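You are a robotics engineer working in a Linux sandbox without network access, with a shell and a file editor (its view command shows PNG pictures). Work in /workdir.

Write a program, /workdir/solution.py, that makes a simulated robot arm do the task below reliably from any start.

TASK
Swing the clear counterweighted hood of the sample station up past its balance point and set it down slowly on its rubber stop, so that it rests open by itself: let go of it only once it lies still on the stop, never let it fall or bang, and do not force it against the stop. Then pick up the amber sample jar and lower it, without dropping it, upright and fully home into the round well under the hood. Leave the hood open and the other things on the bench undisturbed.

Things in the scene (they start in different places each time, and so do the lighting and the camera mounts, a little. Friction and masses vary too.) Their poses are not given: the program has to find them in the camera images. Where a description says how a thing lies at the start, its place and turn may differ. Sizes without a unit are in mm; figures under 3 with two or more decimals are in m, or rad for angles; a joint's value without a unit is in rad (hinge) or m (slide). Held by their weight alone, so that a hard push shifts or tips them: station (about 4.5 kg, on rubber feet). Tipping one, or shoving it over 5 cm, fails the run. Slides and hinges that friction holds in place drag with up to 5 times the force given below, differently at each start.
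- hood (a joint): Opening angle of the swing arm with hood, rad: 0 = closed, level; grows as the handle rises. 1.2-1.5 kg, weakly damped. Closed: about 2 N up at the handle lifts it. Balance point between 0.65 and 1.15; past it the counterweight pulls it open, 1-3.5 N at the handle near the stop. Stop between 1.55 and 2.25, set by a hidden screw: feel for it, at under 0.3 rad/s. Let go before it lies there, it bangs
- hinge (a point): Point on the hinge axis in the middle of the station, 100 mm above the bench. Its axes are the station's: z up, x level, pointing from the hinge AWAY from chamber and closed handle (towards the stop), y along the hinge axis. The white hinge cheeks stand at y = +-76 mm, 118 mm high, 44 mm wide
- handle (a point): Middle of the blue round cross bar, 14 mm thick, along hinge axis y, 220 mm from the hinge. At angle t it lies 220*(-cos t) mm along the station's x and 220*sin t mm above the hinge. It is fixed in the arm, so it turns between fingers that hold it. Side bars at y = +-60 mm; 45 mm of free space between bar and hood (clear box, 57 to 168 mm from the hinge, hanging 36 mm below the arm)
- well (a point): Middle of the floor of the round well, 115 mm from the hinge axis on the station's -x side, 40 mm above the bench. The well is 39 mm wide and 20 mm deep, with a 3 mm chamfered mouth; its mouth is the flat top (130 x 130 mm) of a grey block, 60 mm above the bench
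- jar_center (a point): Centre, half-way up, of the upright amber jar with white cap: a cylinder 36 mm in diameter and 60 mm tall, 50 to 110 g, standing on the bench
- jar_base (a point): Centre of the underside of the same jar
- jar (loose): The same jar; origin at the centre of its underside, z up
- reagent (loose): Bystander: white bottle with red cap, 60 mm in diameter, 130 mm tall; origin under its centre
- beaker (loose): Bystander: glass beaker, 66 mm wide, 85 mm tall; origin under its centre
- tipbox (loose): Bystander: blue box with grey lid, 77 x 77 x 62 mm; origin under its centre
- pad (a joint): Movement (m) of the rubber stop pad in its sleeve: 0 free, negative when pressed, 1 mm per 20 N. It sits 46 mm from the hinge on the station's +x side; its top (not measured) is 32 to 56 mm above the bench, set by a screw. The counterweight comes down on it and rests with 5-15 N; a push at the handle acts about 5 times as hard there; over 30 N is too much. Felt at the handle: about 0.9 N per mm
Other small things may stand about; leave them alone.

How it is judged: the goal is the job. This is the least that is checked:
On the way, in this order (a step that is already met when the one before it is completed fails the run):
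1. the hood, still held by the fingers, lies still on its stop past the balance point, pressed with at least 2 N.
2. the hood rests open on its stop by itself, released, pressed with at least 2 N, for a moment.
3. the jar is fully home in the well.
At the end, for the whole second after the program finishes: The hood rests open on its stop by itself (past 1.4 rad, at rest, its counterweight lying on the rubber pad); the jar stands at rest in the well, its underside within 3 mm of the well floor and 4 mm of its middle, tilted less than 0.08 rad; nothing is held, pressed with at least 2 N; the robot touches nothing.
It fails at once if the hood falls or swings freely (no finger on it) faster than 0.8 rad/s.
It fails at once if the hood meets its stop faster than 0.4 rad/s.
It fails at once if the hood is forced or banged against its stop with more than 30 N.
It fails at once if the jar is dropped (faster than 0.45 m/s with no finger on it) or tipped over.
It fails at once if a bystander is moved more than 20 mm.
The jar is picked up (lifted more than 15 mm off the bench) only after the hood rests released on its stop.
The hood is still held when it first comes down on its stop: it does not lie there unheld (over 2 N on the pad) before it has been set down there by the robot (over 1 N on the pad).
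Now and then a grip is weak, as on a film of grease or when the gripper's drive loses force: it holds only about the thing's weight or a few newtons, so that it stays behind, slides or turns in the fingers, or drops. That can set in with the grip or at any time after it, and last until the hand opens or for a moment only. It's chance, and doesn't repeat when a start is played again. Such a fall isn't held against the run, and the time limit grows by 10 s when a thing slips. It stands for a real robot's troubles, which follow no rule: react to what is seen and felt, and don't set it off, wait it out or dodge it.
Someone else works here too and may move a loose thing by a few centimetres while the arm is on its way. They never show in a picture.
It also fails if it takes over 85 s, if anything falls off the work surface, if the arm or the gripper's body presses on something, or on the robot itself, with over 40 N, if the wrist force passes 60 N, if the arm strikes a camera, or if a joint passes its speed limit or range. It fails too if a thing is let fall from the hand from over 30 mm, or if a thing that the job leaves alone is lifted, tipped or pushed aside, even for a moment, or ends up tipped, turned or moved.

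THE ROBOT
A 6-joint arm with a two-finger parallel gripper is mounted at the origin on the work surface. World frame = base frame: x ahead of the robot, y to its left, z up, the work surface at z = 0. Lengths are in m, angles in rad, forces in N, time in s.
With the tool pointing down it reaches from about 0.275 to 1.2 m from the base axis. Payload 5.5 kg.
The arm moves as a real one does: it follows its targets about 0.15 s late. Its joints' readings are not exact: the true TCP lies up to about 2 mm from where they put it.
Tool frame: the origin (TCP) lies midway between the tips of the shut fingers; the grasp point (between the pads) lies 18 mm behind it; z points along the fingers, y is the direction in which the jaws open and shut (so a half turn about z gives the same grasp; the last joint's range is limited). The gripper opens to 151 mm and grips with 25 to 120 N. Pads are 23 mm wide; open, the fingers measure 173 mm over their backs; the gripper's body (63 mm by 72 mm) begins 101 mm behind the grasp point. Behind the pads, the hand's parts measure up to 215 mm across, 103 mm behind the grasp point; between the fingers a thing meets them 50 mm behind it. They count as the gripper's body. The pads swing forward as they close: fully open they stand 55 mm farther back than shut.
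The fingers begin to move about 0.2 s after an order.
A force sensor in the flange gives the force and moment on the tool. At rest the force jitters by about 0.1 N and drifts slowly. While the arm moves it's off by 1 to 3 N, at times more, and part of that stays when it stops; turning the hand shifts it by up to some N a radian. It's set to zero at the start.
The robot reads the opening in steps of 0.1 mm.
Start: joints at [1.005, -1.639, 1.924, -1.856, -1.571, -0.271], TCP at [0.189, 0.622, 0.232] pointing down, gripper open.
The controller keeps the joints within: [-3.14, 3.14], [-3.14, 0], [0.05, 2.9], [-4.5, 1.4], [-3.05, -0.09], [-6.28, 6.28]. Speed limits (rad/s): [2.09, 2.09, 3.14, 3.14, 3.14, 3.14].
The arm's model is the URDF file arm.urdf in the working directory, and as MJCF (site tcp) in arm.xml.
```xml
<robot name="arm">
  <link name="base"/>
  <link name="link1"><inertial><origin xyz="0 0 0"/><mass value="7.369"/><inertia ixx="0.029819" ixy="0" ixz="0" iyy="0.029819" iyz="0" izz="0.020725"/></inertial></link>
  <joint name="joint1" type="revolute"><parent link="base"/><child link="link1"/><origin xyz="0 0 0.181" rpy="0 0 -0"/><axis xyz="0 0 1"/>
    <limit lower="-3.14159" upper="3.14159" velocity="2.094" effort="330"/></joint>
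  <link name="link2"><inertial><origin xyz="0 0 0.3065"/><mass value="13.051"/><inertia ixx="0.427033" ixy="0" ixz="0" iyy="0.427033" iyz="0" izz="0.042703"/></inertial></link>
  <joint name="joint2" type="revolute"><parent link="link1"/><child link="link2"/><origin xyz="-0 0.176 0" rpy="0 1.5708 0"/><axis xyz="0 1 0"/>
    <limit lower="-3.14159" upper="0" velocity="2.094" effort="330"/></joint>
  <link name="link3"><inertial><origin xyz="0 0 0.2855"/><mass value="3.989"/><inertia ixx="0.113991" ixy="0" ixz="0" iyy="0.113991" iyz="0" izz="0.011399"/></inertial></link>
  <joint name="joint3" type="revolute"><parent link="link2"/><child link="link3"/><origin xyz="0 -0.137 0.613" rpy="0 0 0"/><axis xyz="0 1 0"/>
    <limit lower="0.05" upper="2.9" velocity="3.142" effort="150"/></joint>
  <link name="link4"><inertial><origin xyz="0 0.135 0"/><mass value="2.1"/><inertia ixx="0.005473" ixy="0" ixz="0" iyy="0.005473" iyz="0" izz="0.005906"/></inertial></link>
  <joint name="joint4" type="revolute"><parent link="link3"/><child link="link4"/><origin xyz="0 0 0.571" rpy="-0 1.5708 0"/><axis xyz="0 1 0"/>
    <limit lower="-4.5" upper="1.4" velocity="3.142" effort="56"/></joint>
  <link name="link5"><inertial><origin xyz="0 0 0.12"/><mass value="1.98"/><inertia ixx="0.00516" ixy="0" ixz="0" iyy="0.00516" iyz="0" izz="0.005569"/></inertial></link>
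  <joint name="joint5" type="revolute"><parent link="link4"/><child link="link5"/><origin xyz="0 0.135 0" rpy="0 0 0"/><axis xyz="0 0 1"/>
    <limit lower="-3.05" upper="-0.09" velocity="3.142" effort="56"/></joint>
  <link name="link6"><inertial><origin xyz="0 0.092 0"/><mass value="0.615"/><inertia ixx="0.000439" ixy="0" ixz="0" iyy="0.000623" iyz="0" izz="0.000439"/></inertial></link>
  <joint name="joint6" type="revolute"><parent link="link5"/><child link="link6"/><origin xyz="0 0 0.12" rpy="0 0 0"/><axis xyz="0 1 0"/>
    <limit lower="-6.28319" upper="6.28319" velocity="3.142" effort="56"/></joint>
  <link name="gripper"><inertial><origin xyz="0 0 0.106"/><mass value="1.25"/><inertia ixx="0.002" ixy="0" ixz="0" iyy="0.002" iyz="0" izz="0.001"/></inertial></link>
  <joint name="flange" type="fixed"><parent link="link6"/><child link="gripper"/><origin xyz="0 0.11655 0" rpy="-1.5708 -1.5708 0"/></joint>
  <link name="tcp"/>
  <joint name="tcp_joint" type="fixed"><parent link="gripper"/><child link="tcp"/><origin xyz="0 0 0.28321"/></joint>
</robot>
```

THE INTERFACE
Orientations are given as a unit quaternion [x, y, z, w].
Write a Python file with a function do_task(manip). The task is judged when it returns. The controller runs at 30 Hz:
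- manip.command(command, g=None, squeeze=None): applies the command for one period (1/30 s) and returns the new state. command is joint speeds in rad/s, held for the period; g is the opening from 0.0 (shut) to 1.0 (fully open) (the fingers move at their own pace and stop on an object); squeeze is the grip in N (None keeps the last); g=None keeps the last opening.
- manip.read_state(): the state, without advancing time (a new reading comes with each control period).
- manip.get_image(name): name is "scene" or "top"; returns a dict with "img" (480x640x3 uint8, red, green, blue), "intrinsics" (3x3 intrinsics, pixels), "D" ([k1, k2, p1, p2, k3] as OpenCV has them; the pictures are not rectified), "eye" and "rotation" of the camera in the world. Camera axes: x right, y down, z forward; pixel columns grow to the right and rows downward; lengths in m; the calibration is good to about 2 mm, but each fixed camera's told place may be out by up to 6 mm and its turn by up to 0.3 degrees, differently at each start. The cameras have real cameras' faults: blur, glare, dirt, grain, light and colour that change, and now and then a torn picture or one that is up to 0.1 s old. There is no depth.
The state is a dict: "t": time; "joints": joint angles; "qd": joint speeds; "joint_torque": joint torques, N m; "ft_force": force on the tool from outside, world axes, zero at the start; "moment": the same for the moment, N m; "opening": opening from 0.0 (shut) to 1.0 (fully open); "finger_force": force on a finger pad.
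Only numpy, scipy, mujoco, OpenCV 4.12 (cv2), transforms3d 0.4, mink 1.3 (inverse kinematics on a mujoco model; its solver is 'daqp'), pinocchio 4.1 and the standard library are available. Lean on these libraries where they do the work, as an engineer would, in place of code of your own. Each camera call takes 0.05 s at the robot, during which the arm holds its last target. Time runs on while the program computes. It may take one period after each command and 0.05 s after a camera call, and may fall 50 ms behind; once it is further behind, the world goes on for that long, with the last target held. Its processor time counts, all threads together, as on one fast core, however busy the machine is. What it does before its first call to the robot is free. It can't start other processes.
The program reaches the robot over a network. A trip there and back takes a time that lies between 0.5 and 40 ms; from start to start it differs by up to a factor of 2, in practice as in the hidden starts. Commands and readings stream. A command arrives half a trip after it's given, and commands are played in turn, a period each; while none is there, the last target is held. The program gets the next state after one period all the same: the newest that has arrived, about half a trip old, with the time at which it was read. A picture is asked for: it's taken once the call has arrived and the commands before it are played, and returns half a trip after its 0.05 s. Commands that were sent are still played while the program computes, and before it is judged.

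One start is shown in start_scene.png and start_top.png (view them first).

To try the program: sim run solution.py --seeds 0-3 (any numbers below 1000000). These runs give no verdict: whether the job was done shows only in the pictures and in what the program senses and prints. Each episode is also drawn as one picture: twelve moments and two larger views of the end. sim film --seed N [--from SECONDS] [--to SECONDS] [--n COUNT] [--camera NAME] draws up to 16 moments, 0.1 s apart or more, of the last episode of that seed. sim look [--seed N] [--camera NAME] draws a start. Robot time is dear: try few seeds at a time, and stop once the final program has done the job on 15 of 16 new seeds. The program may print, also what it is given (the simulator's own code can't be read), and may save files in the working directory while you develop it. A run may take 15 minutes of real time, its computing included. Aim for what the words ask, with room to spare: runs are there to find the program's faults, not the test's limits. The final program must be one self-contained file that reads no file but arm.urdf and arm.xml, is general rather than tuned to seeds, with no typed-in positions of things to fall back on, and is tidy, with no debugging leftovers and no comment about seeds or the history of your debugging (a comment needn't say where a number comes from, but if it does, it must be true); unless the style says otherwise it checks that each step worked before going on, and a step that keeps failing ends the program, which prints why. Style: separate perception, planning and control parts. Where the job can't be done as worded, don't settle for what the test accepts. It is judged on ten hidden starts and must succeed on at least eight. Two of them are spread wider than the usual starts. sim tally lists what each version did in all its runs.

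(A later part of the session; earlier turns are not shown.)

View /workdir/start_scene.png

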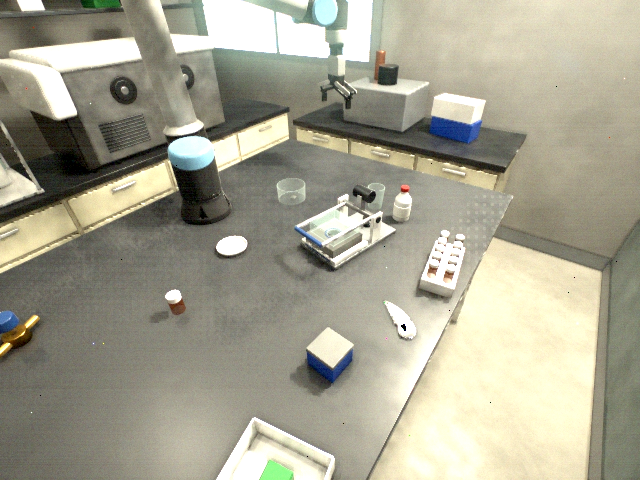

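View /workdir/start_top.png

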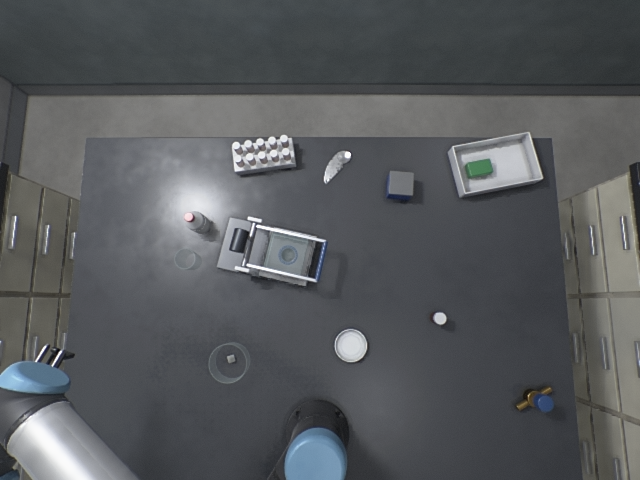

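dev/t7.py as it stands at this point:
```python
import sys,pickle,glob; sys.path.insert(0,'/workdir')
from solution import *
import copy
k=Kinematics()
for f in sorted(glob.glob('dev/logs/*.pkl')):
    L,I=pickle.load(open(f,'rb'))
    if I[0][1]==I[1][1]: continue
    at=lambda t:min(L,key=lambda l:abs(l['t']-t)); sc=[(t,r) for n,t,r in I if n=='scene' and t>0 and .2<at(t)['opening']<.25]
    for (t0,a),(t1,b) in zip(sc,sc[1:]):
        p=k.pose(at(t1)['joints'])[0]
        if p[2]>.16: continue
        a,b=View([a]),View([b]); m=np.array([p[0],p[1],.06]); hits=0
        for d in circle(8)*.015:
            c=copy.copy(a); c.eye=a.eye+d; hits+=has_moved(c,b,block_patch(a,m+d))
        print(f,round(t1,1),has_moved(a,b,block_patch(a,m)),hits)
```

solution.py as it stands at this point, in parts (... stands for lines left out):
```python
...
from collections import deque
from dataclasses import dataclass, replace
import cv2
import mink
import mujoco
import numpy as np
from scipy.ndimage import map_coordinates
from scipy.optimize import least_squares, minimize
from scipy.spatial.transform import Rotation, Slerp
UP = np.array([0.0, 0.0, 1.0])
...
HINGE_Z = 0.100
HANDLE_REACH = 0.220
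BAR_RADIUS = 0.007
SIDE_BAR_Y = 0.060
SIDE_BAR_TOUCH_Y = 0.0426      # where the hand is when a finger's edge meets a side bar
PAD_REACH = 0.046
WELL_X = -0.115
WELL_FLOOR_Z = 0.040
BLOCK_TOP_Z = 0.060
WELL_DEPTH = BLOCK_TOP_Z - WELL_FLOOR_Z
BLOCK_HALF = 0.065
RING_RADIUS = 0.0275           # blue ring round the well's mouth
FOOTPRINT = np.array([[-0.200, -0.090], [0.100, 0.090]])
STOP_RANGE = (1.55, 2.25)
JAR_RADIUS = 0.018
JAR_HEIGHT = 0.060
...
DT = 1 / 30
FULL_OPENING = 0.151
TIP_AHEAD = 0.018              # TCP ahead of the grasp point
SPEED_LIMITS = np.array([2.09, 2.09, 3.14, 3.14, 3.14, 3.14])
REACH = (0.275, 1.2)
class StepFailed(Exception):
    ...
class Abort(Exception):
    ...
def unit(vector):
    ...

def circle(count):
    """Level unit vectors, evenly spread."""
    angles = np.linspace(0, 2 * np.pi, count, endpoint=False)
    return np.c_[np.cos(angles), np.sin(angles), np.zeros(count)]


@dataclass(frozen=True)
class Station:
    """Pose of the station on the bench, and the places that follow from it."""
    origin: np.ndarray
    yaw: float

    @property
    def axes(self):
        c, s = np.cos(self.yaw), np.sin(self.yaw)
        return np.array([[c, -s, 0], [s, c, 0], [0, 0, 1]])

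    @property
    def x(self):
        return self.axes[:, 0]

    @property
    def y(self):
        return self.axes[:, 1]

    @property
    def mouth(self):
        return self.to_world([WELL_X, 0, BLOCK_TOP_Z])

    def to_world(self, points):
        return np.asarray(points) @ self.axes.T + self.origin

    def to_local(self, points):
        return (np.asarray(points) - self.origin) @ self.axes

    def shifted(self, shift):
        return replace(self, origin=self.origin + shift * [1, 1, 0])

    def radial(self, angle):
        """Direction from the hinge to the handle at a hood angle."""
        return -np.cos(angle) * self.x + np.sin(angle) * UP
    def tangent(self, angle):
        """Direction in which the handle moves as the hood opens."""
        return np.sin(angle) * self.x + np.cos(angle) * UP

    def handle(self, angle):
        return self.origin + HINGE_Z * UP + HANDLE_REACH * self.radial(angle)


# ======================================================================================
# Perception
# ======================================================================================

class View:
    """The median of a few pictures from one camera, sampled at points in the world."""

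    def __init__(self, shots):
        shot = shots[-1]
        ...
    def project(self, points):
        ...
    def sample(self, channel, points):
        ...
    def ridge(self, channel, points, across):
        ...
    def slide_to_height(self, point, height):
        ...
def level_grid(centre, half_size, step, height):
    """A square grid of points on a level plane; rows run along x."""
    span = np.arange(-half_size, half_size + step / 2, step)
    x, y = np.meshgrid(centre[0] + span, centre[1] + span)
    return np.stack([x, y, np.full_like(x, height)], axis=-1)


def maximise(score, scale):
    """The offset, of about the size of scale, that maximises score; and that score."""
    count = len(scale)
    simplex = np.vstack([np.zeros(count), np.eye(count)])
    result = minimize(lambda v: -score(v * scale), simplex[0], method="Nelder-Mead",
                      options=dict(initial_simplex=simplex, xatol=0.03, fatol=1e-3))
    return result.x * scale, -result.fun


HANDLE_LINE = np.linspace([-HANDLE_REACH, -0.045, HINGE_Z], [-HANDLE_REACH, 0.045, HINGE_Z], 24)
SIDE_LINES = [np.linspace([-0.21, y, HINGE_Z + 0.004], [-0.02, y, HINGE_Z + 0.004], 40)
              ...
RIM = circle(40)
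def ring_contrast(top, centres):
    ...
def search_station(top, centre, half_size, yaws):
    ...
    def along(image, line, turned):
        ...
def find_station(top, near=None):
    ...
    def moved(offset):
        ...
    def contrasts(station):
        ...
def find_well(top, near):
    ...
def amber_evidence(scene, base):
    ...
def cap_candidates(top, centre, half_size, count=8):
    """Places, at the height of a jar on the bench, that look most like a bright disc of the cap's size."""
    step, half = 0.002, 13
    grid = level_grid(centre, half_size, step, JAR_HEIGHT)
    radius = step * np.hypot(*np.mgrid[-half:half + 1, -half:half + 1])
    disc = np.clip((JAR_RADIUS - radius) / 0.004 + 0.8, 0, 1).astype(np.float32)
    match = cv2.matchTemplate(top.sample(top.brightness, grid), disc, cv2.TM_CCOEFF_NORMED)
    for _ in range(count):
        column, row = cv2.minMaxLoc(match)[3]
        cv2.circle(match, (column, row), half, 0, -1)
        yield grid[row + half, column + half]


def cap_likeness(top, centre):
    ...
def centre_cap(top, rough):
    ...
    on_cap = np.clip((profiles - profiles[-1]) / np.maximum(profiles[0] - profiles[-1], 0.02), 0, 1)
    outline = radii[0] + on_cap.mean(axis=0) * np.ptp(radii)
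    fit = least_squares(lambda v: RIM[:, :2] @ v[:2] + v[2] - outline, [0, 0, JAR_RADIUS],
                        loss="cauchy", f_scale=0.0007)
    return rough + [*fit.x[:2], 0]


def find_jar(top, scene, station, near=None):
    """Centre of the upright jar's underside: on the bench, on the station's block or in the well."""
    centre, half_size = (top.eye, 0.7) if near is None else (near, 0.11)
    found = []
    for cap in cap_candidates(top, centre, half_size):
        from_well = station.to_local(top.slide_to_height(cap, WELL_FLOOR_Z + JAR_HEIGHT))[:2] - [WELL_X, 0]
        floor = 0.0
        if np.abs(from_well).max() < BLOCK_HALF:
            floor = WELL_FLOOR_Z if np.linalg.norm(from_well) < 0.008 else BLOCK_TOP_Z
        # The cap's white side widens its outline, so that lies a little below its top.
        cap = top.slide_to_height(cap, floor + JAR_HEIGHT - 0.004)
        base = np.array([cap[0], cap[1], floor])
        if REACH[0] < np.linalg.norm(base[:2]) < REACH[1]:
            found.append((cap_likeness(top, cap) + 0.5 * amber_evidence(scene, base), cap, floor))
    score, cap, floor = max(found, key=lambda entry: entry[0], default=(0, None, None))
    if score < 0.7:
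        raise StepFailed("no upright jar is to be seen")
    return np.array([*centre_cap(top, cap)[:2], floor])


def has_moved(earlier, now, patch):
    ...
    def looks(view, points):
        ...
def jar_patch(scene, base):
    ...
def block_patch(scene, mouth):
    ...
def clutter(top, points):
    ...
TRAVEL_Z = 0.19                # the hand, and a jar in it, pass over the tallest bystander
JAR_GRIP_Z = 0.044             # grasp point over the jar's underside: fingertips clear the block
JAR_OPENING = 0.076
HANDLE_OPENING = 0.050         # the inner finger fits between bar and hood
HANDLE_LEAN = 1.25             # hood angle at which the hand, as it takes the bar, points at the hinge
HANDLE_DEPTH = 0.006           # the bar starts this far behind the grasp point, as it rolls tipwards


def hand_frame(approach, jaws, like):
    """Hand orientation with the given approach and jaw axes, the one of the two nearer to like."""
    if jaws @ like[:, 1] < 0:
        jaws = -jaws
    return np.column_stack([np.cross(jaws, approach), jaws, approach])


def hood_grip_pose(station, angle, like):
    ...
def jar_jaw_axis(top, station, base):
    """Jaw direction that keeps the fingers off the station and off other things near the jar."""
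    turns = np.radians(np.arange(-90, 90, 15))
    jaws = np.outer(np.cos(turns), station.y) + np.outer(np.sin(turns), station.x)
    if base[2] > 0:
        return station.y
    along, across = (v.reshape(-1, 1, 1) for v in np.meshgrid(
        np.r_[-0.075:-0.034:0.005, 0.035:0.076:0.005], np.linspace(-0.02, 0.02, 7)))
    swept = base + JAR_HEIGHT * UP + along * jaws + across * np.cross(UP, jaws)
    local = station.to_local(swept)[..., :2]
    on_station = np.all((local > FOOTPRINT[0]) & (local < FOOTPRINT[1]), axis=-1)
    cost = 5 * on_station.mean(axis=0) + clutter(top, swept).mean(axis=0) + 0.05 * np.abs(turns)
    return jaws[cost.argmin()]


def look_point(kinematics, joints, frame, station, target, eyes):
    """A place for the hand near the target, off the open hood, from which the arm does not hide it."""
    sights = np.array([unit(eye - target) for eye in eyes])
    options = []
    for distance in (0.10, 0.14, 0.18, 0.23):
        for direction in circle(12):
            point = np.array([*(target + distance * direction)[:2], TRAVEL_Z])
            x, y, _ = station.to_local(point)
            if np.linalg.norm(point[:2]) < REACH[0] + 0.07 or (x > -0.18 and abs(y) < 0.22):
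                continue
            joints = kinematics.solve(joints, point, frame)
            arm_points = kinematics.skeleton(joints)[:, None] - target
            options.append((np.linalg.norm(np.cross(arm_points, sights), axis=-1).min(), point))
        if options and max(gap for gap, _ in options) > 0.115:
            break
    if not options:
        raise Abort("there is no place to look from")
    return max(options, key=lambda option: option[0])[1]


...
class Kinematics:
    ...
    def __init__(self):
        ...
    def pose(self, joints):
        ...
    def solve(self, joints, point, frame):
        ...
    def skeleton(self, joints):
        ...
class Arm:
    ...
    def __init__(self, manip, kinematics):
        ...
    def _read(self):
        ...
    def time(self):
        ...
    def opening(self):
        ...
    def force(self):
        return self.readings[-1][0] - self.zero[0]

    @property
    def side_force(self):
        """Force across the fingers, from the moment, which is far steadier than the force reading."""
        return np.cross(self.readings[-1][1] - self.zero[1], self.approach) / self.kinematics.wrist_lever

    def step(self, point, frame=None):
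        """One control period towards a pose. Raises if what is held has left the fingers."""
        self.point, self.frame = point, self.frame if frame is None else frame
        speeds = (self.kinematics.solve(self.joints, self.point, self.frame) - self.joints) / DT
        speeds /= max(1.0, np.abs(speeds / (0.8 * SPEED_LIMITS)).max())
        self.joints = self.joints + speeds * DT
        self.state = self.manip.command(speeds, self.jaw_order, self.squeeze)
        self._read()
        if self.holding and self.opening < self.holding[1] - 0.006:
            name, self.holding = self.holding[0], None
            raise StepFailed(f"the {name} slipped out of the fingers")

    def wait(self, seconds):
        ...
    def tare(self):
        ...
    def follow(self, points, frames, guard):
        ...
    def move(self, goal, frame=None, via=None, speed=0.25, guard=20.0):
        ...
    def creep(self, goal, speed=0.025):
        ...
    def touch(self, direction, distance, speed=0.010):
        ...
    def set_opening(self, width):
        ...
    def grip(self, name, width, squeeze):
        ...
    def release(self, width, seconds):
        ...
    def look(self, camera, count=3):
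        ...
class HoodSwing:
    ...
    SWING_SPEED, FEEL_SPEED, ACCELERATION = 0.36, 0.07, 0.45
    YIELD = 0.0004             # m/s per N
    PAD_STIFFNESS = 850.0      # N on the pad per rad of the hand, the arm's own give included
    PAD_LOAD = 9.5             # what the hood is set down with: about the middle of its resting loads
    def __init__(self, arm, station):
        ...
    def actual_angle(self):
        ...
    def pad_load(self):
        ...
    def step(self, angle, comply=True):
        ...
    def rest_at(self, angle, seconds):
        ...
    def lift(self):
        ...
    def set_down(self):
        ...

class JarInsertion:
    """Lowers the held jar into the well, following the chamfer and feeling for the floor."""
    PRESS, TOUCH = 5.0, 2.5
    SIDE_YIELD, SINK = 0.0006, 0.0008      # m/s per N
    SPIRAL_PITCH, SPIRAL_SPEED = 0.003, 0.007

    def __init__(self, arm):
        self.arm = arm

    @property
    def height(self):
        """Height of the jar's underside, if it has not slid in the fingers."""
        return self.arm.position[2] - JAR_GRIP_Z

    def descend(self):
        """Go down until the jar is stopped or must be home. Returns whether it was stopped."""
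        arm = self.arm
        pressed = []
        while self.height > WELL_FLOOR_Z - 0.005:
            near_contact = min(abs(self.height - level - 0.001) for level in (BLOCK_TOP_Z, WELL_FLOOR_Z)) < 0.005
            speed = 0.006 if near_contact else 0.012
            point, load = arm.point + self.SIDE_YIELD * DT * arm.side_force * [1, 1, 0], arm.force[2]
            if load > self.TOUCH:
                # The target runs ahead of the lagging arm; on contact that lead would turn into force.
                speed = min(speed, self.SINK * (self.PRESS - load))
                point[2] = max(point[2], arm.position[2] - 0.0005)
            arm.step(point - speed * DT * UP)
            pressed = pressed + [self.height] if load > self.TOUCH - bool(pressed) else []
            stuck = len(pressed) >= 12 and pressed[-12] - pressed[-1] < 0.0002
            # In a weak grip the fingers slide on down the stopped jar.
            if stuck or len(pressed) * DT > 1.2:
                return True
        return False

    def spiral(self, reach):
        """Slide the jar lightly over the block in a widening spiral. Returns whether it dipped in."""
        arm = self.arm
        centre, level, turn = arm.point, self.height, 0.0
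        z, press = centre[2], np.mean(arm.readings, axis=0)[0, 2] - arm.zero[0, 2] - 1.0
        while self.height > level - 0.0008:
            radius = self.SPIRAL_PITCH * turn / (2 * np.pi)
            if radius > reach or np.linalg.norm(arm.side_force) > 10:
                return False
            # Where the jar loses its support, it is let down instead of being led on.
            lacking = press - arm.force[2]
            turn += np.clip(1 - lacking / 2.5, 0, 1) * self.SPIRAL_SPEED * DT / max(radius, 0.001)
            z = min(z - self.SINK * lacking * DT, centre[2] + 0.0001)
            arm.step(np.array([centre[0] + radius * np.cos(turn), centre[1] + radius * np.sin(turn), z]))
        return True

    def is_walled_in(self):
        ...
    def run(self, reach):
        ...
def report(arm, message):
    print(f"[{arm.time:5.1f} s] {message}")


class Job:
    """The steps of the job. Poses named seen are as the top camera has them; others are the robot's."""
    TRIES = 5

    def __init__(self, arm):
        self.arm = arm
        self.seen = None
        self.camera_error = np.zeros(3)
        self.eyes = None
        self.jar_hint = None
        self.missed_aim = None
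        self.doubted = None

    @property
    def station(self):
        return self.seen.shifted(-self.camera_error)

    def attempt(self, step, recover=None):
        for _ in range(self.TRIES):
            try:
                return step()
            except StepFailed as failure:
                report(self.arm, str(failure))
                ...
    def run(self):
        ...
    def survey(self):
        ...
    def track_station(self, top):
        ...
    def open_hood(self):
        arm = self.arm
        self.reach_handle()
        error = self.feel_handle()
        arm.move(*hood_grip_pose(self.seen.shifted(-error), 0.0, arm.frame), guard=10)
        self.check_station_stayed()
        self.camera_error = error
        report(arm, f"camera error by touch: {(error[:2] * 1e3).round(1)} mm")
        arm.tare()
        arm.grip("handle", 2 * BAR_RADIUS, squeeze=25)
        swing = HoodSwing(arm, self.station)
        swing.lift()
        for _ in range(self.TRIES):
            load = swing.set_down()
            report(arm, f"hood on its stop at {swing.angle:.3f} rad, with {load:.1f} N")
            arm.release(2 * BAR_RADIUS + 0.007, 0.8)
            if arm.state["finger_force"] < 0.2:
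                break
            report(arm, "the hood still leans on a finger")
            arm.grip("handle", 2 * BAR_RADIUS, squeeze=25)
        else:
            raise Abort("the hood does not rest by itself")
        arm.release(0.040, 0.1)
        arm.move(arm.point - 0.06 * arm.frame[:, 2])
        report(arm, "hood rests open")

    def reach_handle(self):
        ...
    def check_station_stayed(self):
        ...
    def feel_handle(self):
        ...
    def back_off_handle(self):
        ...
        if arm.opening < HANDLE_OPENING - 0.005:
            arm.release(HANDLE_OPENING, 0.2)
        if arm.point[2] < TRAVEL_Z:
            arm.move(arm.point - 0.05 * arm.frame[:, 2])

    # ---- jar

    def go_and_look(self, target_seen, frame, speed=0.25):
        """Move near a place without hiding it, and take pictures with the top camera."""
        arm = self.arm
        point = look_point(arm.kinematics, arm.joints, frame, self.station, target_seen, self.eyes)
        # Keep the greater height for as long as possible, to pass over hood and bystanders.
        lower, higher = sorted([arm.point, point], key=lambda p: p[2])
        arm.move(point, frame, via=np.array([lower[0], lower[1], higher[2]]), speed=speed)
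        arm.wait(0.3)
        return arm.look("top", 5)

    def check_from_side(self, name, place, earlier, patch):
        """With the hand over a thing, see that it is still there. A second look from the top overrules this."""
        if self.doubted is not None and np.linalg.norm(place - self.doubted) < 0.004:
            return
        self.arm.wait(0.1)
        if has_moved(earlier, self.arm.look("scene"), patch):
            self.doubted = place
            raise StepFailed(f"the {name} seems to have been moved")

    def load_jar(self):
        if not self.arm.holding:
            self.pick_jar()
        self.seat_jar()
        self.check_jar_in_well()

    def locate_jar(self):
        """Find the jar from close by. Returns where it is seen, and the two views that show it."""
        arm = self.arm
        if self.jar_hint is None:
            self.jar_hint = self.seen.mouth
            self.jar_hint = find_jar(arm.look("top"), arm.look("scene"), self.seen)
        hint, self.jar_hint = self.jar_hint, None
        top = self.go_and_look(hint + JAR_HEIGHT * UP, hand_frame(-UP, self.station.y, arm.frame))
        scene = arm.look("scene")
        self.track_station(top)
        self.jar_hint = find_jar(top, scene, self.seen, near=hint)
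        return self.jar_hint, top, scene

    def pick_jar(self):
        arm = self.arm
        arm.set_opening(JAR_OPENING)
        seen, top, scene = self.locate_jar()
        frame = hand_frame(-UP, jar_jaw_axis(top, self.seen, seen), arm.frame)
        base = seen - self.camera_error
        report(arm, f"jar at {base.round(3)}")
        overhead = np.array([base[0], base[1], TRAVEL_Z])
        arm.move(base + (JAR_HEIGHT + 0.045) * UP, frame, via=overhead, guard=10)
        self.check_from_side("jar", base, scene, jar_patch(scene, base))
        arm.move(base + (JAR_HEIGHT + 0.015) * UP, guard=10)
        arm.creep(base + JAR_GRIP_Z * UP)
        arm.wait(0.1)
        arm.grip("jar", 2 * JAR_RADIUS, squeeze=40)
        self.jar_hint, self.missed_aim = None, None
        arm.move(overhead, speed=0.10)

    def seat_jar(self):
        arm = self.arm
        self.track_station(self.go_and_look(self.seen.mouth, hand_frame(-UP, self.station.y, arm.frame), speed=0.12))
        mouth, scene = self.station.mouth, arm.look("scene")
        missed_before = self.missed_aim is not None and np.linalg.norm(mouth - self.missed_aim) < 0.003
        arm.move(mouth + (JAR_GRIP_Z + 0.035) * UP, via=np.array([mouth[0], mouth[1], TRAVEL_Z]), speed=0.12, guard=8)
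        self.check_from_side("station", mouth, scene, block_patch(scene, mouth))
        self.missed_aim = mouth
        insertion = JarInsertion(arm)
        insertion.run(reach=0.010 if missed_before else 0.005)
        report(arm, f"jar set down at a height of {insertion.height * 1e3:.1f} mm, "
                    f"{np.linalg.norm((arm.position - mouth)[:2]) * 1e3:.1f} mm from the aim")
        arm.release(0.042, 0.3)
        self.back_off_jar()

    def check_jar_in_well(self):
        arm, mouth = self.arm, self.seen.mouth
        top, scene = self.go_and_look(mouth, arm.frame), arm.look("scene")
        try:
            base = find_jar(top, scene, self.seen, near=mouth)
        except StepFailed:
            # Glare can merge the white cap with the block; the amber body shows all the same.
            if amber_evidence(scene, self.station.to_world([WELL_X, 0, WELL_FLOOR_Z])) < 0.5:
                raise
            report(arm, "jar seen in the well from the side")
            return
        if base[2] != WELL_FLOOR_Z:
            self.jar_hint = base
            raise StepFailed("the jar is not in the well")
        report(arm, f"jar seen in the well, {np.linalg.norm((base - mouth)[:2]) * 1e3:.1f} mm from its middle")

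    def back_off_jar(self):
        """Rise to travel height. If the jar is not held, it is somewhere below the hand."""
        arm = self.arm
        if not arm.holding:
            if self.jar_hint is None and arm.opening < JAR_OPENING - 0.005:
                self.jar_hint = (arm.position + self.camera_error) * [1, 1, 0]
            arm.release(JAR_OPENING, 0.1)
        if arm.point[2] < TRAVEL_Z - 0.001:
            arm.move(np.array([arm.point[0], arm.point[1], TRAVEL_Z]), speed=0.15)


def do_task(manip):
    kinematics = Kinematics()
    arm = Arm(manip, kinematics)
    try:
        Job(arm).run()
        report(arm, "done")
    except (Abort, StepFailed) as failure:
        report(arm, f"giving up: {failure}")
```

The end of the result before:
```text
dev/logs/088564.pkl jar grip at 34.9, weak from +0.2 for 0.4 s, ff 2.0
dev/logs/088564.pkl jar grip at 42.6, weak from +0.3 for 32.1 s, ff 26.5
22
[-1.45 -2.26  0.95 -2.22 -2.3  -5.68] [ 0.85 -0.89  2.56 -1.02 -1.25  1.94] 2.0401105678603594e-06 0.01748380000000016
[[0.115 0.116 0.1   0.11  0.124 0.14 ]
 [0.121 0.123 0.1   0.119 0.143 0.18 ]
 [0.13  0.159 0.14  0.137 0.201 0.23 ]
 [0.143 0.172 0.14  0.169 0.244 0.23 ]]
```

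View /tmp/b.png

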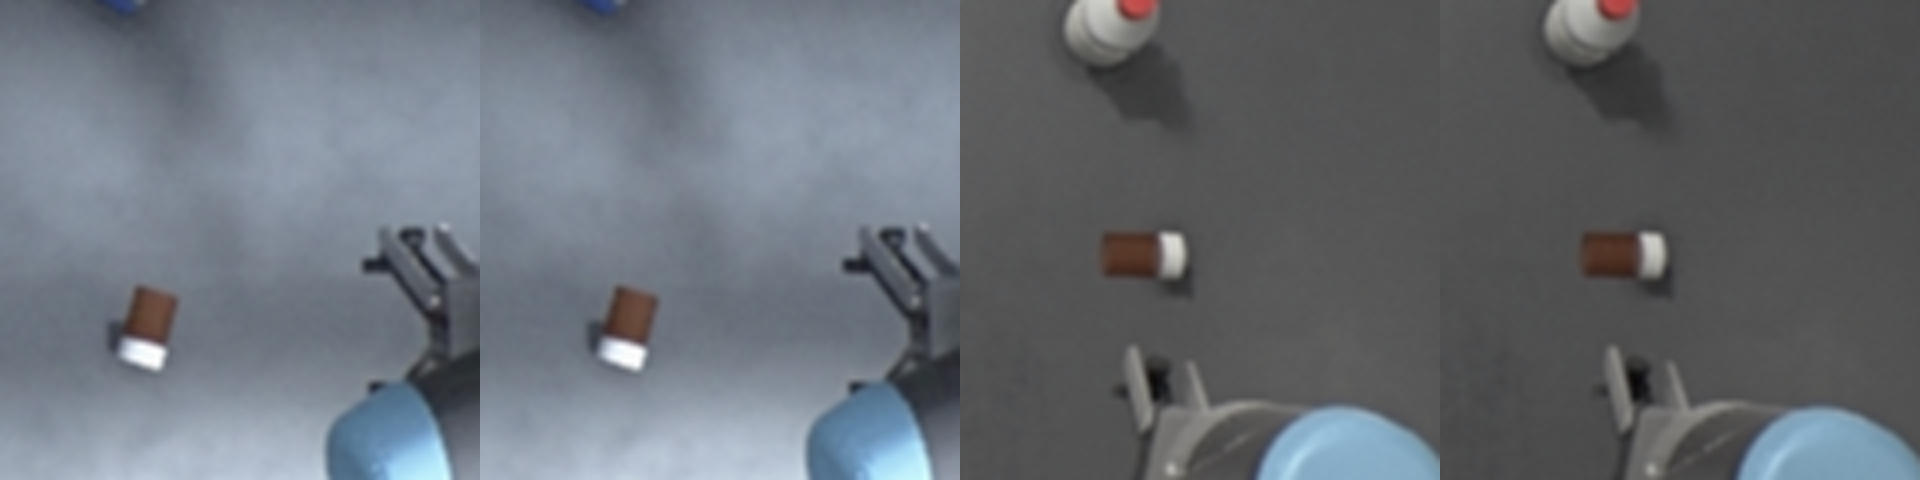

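```bash
cd /workdir; python - <<'E'
s=open('solution.py').read()
def rep(a,b):
    global s
    assert s.count(a)==1,a
    s=s.replace(a,b)
def between(a,b,new):
    global s
    i=s.index(a); j=s.index(b,i); s=s[:i]+new+s[j:]

rep('''# ======================================================================================
# Perception''','''@dataclass(frozen=True)
class Jar:
    """Where the jar is: the spot under its middle and, if it has fallen over, the direction of its cap."""
    place: np.ndarray
    lying_along: np.ndarray = None


# ======================================================================================
# Perception''')
rep('''def find_jar(top, scene, station, near=None):
    """Centre of the upright jar's underside: on the bench, on the station's block or in the well."""''',
'''def find_upright_jar(top, scene, station, near=None):
    """The jar standing on the bench, on the station's block or in the well; None if it does not show."""''')
rep('''    if score < 0.7:
        raise StepFailed("no upright jar is to be seen")
    return np.array([*centre_cap(top, cap)[:2], floor])
''','''    return Jar(np.array([*centre_cap(top, cap)[:2], floor])) if score > 0.85 else None


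def find_lying_jar(top, near):
    """The jar on its side on the bench, an amber body with a white end; None if it does not show."""
    def area(lengthwise, crosswise):
        return np.array([[a, b, 0] for a in lengthwise for b in crosswise]) / 1000

    width = np.linspace(-14, 14, 5)
    body, cap = area(np.linspace(-26, 11, 6), width), area((19, 23, 27), width)
    round_body = np.vstack([area(np.linspace(-26, 11, 6), (-22, 22)), area((-35,), width)])
    round_cap = [area((19, 23, 27), (-24,)), area((19, 23, 27), (24,)), area((38,), width), body]

    def contrasts(centre, yaw):
        turn = Rotation.from_euler("z", yaw).as_matrix()
        red, bright = (lambda points, c=c: top.sample(c, centre + points @ turn.T).mean()
                       for c in (top.redness, top.brightness))
        return np.array([red(body) - red(round_body), bright(cap) - max(map(bright, round_cap))])

    def score(centre, yaw):
        return 10 * np.prod(np.sqrt(np.maximum(contrasts(centre, yaw), 0)))

    grid = level_grid(near, 0.22, 0.004, JAR_RADIUS + 0.004)
    redness = top.sample(top.redness, grid)
    blobs = cv2.GaussianBlur(redness, (0, 0), 3) - cv2.GaussianBlur(redness, (0, 0), 8)
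    guesses = [(grid[peak] + 0.008 * heading, np.arctan2(heading[1], heading[0]))
               for peak in peaks(blobs, 4, 10) for heading in circle(24)]
    centre, yaw = max(guesses, key=lambda guess: score(*guess))
    (dx, dy, turn), _ = maximise(lambda v: score(centre + [v[0], v[1], 0], yaw + v[2]), np.array([0.003, 0.003, 0.1]))
    centre, yaw = centre + [dx, dy, 0], yaw + turn
    if np.any(contrasts(centre, yaw) < [0.04, 0.05]):
        return None
    return Jar(centre * [1, 1, 0], np.array([np.cos(yaw), np.sin(yaw), 0]))


def find_jar(top, scene, station, near=None):
    """The jar, looked for first near an earlier place."""
    jar = None
    if near is not None:
        jar = find_upright_jar(top, scene, station, near) or find_lying_jar(top, near)
    jar = jar or find_upright_jar(top, scene, station)
    if jar is None:
        raise StepFailed("the jar is not to be seen")
    return jar
''')
rep('''    for _ in range(count):
        column, row = cv2.minMaxLoc(match)[3]
        cv2.circle(match, (column, row), half, 0, -1)
        yield grid[row + half, column + half]
''','''    return [grid[row + half, column + half] for row, column in peaks(match, count, half)]
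''')
rep('''def maximise(score, scale):''','''def peaks(image, count, spacing):
    """Row and column of the highest peaks, at least spacing apart."""
    image = image.copy()
    for _ in range(count):
        column, row = cv2.minMaxLoc(image)[3]
        cv2.circle(image, (column, row), spacing, 0, -1)
        yield row, column


def maximise(score, scale):''')
rep('''    turns = np.radians(np.arange(-90, 90, 15))
    jaws = np.outer(np.cos(turns), station.y) + np.outer(np.sin(turns), station.x)
    if base[2] > 0:
        return station.y
''','''    if base[2] > 0:
        return station.y
    turns = np.radians(np.arange(-90, 90, 15))
    jaws = np.outer(np.cos(turns), station.y) + np.outer(np.sin(turns), station.x)
''')
rep('''def look_point(''','''@dataclass(frozen=True)
class JarGrasp:
    """How the jar is taken, and what that means for the hand once the jar is upright over the well."""
    point: np.ndarray
    frame: np.ndarray
    lean: float = 0.0          # of the hand from the vertical, away from the hood
    offset: float = 0.0        # of the grasp point from the jar's axis, the same way
    jaw_sense: float = 0.0     # of the jaws along the station's y; 0 if either will do

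    def frames_at_well(self, station, like):
        """The hand's orientation while it carries the jar, and while it lowers it."""
        carrying = hand_frame(-UP, station.y, like)
        if self.jaw_sense * (carrying[:, 1] @ station.y) < 0:
            carrying = carrying * [-1, -1, 1]
        return carrying, Rotation.from_rotvec(-self.lean * station.y).as_matrix() @ carrying


def plan_jar_grasp(top, station, jar, like):
    """From straight above; but a fallen jar slantwise over its cap, so that a quarter turn rights it."""
    if jar.lying_along is None:
        return JarGrasp(jar.place + JAR_GRIP_Z * UP, hand_frame(-UP, jar_jaw_axis(top, station, jar.place), like))
    slant, above_axis = np.radians(30), 0.008
    across = np.cross(jar.lying_along, UP)
    frame = hand_frame(-np.cos(slant) * UP - np.sin(slant) * jar.lying_along, across, like)
    point = jar.place + (JAR_GRIP_Z - JAR_HEIGHT / 2) * jar.lying_along + (JAR_RADIUS + above_axis) * UP
    return JarGrasp(point, frame, np.pi / 2 - slant, above_axis, -np.sign(frame[:, 1] @ across))


def look_point(''')
rep('''    def step(self, point, frame=None):''','''    @property
    def steady_force(self):
        return self.side_force + (self.force @ self.approach) * self.approach

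    @property
    def unwound(self):
        """The hand's orientation with the last joint turned some way towards the middle of its range."""
        return self.frame @ Rotation.from_euler("z", -np.clip(0.2 * self.joints[5], -0.7, 0.7)).as_matrix()

    def step(self, point, frame=None):''')
rep('''            point, load = arm.point + self.SIDE_YIELD * DT * arm.side_force * [1, 1, 0], arm.force[2]
''','''            side, load = arm.steady_force * [1, 1, 0], arm.force[2]
            point = arm.point + self.SIDE_YIELD * DT * side * (np.linalg.norm(side) > 0.5)
''')
rep("np.linalg.norm(arm.side_force) > 10","np.linalg.norm(arm.steady_force[:2]) > 10")

between('    def __init__(self, arm):\n        self.arm = arm\n        self.seen','    @property\n    def station','''    def __init__(self, arm):
        self.arm = arm
        self.eyes = None                   # where the two cameras are
        self.seen = None                   # the station
        self.side_view = None              # the station at that place, from the scene camera
        self.camera_error = np.zeros(3)
        self.clear_pose = None             # a hand pose that leaves the bench in view
        self.jar_place = None              # where the jar was last seen or lost
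        self.jar_is_near = False           # whether it is worth looking there first
        self.grasp = None
        self.missed_aim = None             # where the jar last failed to go in
        self.doubted = None                # where the side view last took a thing to have moved

''')
rep('''        report(arm, "hood rests open")
''','''        self.clear_pose = arm.point, arm.frame
        report(arm, "hood rests open")
''')
between('    def go_and_look','    def check_from_side','''    def travel(self, point, frame):
        """Keep the greater height for as long as possible, to pass over hood and bystanders."""
        lower, higher = sorted([self.arm.point, point], key=lambda p: p[2])
        self.arm.move(point, frame, via=np.array([lower[0], lower[1], higher[2]]),
                      speed=0.15 if self.arm.holding else 0.25)

    def look_at(self, target):
        """Move near a place without hiding it. Returns the views from the top and from the side."""
        arm = self.arm
        frame = hand_frame(-UP, self.station.y, arm.unwound)
        self.travel(look_point(arm.kinematics, arm.joints, frame, self.station, target, self.eyes), frame)
        arm.wait(0.3)
        return arm.look("top", 5), arm.look("scene")

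''')
between('    def load_jar','def do_task','''    def load_jar(self):
        if self.arm.holding:
            top, self.side_view = self.look_at(self.seen.mouth)
            self.track_station(top)
        else:
            self.pick_jar()
        self.seat_jar()
        self.check_jar_in_well()

    def locate_jar(self):
        """Find the jar from close by. Returns it as seen, and the two views that show it."""
        arm = self.arm
        if not self.jar_is_near:
            self.travel(*self.clear_pose)
            top, self.side_view = arm.look("top"), arm.look("scene")
            self.track_station(top)
            self.jar_place = find_jar(top, self.side_view, self.seen, self.jar_place).place
        self.jar_is_near = False
        top, scene = self.look_at(self.jar_place + JAR_HEIGHT / 2 * UP)
        if self.track_station(top):
            self.side_view = scene
        jar = find_jar(top, scene, self.seen, self.jar_place)
        self.jar_place, self.jar_is_near = jar.place, True
        return jar, top, scene

    def pick_jar(self):
        arm = self.arm
        arm.set_opening(JAR_OPENING)
        jar, top, scene = self.locate_jar()
        self.grasp = plan_jar_grasp(top, self.seen, jar, arm.unwound)
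        place, point, frame = jar.place - self.camera_error, self.grasp.point - self.camera_error, self.grasp.frame
        report(arm, f"jar {'standing' if jar.lying_along is None else 'lying'} at {place.round(3)}")
        if np.linalg.norm((point - arm.kinematics.wrist_lever * frame[:, 2])[:2]) < REACH[0] - 0.02:
            raise Abort("the jar cannot be reached")
        self.travel(point - 0.060 * frame[:, 2], frame)
        self.check_from_side("jar", place, scene, jar_patch(scene, place))
        arm.move(point - 0.031 * frame[:, 2], guard=10)
        arm.creep(point)
        arm.wait(0.1)
        arm.grip("jar", 2 * JAR_RADIUS, squeeze=40)
        self.missed_aim = None
        arm.move(at_travel_height(point), speed=0.10)
        if jar.lying_along is not None:
            arm.move(arm.point, hand_frame(-UP, frame[:, 1], frame))

    def seat_jar(self):
        arm, station = self.arm, self.station
        carrying, lowering = self.grasp.frames_at_well(station, arm.unwound)
        aim = station.mouth - self.grasp.offset * station.x
        self.travel(at_travel_height(aim), carrying)
        arm.move(aim + (JAR_GRIP_Z + 0.035) * UP, lowering, guard=10)
        self.check_from_side("station", station.mouth, self.side_view, block_patch(self.side_view, station.mouth))
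        missed_before = self.missed_aim is not None and np.linalg.norm(aim - self.missed_aim) < 0.003
        self.missed_aim = aim
        insertion = JarInsertion(arm)
        insertion.run(reach=0.010 if missed_before else 0.005)
        report(arm, f"jar set down at a height of {insertion.height * 1e3:.1f} mm, "
                    f"{np.linalg.norm((arm.position - aim)[:2]) * 1e3:.1f} mm from the aim")
        arm.release(0.042, 0.3)
        self.back_off_jar()

    def check_jar_in_well(self):
        self.jar_place = self.seen.mouth
        top, scene = self.look_at(self.jar_place)
        jar = find_upright_jar(top, scene, self.seen, self.jar_place)
        if jar is not None:
            in_well = jar.place[2] == WELL_FLOOR_Z
        else:
            # Glare can merge the white cap with the block; the amber body shows all the same.
            in_well = amber_evidence(scene, self.station.mouth - WELL_DEPTH * UP) > 0.5
        if not in_well:
            raise StepFailed("the jar is not seen in the well")
        report(self.arm, f"jar seen in the well from the {'top' if jar else 'side'}")

    def back_off_jar(self):
        """Rise to travel height; with open fingers, unless they still hold the jar."""
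        arm = self.arm
        if not arm.holding and arm.opening < JAR_OPENING - 0.005:
            self.jar_place = (arm.position + self.camera_error) * [1, 1, 0]
            arm.release(JAR_OPENING, 0.1)
        if arm.point[2] < TRAVEL_Z:
            arm.move(at_travel_height(arm.point), speed=0.15)


''')
rep('''def hand_frame(''','''def at_travel_height(point):
    return np.array([point[0], point[1], TRAVEL_Z])


def hand_frame(''')
rep("point = np.array([*(target + distance * direction)[:2], TRAVEL_Z])","point = at_travel_height(target + distance * direction)")
open('solution.py','w').write(s)
E
cat > dev/t10.py <<'E'
import sys,pickle,glob,time; sys.path.insert(0,'/workdir')
from solution import *
for f in sorted(glob.glob('dev/logs/*.pkl')):
    L,I=pickle.load(open(f,'rb'))
    if I[0][1]==I[1][1] and I[1][0]=='top': continue
    st=find_station(View([I[0][2]])); out=[]
    for (n,t,r),(n2,t2,r2) in zip(I,I[1:]):
        if n=='top' and n2=='scene' and t==t2:
            top,sc=View([r]),View([r2]); t0=time.process_time(); l=find_lying_jar(top,np.array([.55,-.3,0])); dt=time.process_time()-t0; u=find_upright_jar(top,sc,st,st.mouth if t2==I[-1][1] else None)
            out.append(('U%.2f'%u.place[2] if u else '-')+(' LYING %s %s'%(l.place[:2].round(3),l.lying_along[:2].round(2)) if l else ''))
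    print(f[-10:],out,round(dt,2))
st=Station(np.array([.5,.1,0]),1.4)
for a in circle(5):
    g=plan_jar_grasp(None,st,Jar(np.array([.5,-.3,0]),a),np.eye(3)); c,l=g.frames_at_well(st,np.eye(3)); R=l@g.frame.T; print((R@a).round(3),(R@UP@st.axes).round(3),(l[:,2]@st.axes).round(2))
E
python dev/t10.py
```

```text
057078.pkl ['U0.00 LYING [ 0.698 -0.34 ] [-0.75  0.66]', 'U0.00 LYING [ 0.699 -0.34 ] [-0.64  0.77]', 'U0.04 LYING [ 0.699 -0.34 ] [-0.64  0.77]'] 0.05
088564.pkl ['U0.00', 'U0.00', 'U0.00', '-', '-', 'U0.06'] 0.06
193565.pkl ['U0.00', 'U0.00', '-', 'U0.04'] 0.05
200414.pkl ['U0.00 LYING [ 0.699 -0.331] [-0.29  0.96]', 'U0.00 LYING [ 0.698 -0.331] [-0.25  0.97]', 'U0.00 LYING [ 0.697 -0.331] [-0.26  0.96]', '- LYING [ 0.492 -0.335] [-0.05 -1.  ]', '- LYING [ 0.492 -0.334] [-0.03 -1.  ]', '- LYING [ 0.492 -0.334] [-0.04 -1.  ]', '- LYING [ 0.491 -0.334] [-0.08 -1.  ]'] 0.04
201546.pkl ['U0.00', 'U0.00', '-', 'U0.00', 'U0.06'] 0.05
205758.pkl ['U0.00', 'U0.00', 'U0.00', '- LYING [ 0.38  -0.303] [-0.97  0.25]', '- LYING [ 0.38  -0.303] [-0.97  0.24]', '- LYING [ 0.379 -0.303] [-0.97  0.24]', '- LYING [ 0.38  -0.302] [-0.97  0.26]'] 0.04
217746.pkl ['U0.00 LYING [ 0.728 -0.35 ] [-0.94  0.35]', 'U0.00 LYING [ 0.728 -0.35 ] [-0.94  0.34]', '-', '-', 'U0.00 LYING [ 0.728 -0.35 ] [-0.94  0.35]', 'U0.00 LYING [ 0.728 -0.35 ] [-0.94  0.35]', 'U0.00 LYING [ 0.728 -0.35 ] [-0.93  0.36]', '- LYING [ 0.728 -0.349] [-0.94  0.33]', 'U0.04 LYING [ 0.728 -0.349] [-0.95  0.32]'] 0.06
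224891.pkl ['U0.00', 'U0.00', 'U0.06'] 0.05
253217.pkl ['U0.00', 'U0.00', '-', 'U0.04'] 0.04
262139.pkl ['U0.00', 'U0.00', 'U0.00', '-', 'U0.04'] 0.04
849980.pkl ['U0.00', 'U0.00', 'U0.00', '-', 'U0.04'] 0.04
882017.pkl ['U0.00', 'U0.00', 'U0.04'] 0.04
892578.pkl ['U0.00', 'U0.00', '-', 'U0.04'] 0.04
951634.pkl ['U0.00', 'U0.00', '-'] 0.04
956205.pkl ['U0.00', 'U0.00', 'U0.04'] 0.04
981550.pkl ['U0.00', 'U0.00', 'U0.04'] 0.05
985677.pkl ['U0.00', 'U0.00', 'U0.06'] 0.05
991115.pkl ['U0.00', 'U0.00', '-', 'U0.06'] 0.04
996311.pkl ['U0.00', 'U0.00', '-', '-', '-', 'U0.06'] 0.04
[ 0. -0.  1.] [-1.  0.  0.] [ 0.87 -0.   -0.5 ]
[ 0. -0.  1.] [-1.  0.  0.] [ 0.87 -0.   -0.5 ]
[ 0. -0.  1.] [-1.  0.  0.] [ 0.87 -0.   -0.5 ]
[ 0. -0.  1.] [-1.  0.  0.] [ 0.87 -0.   -0.5 ]
[ 0. -0.  1.] [-1.  0.  0.] [ 0.87 -0.   -0.5 ]
```

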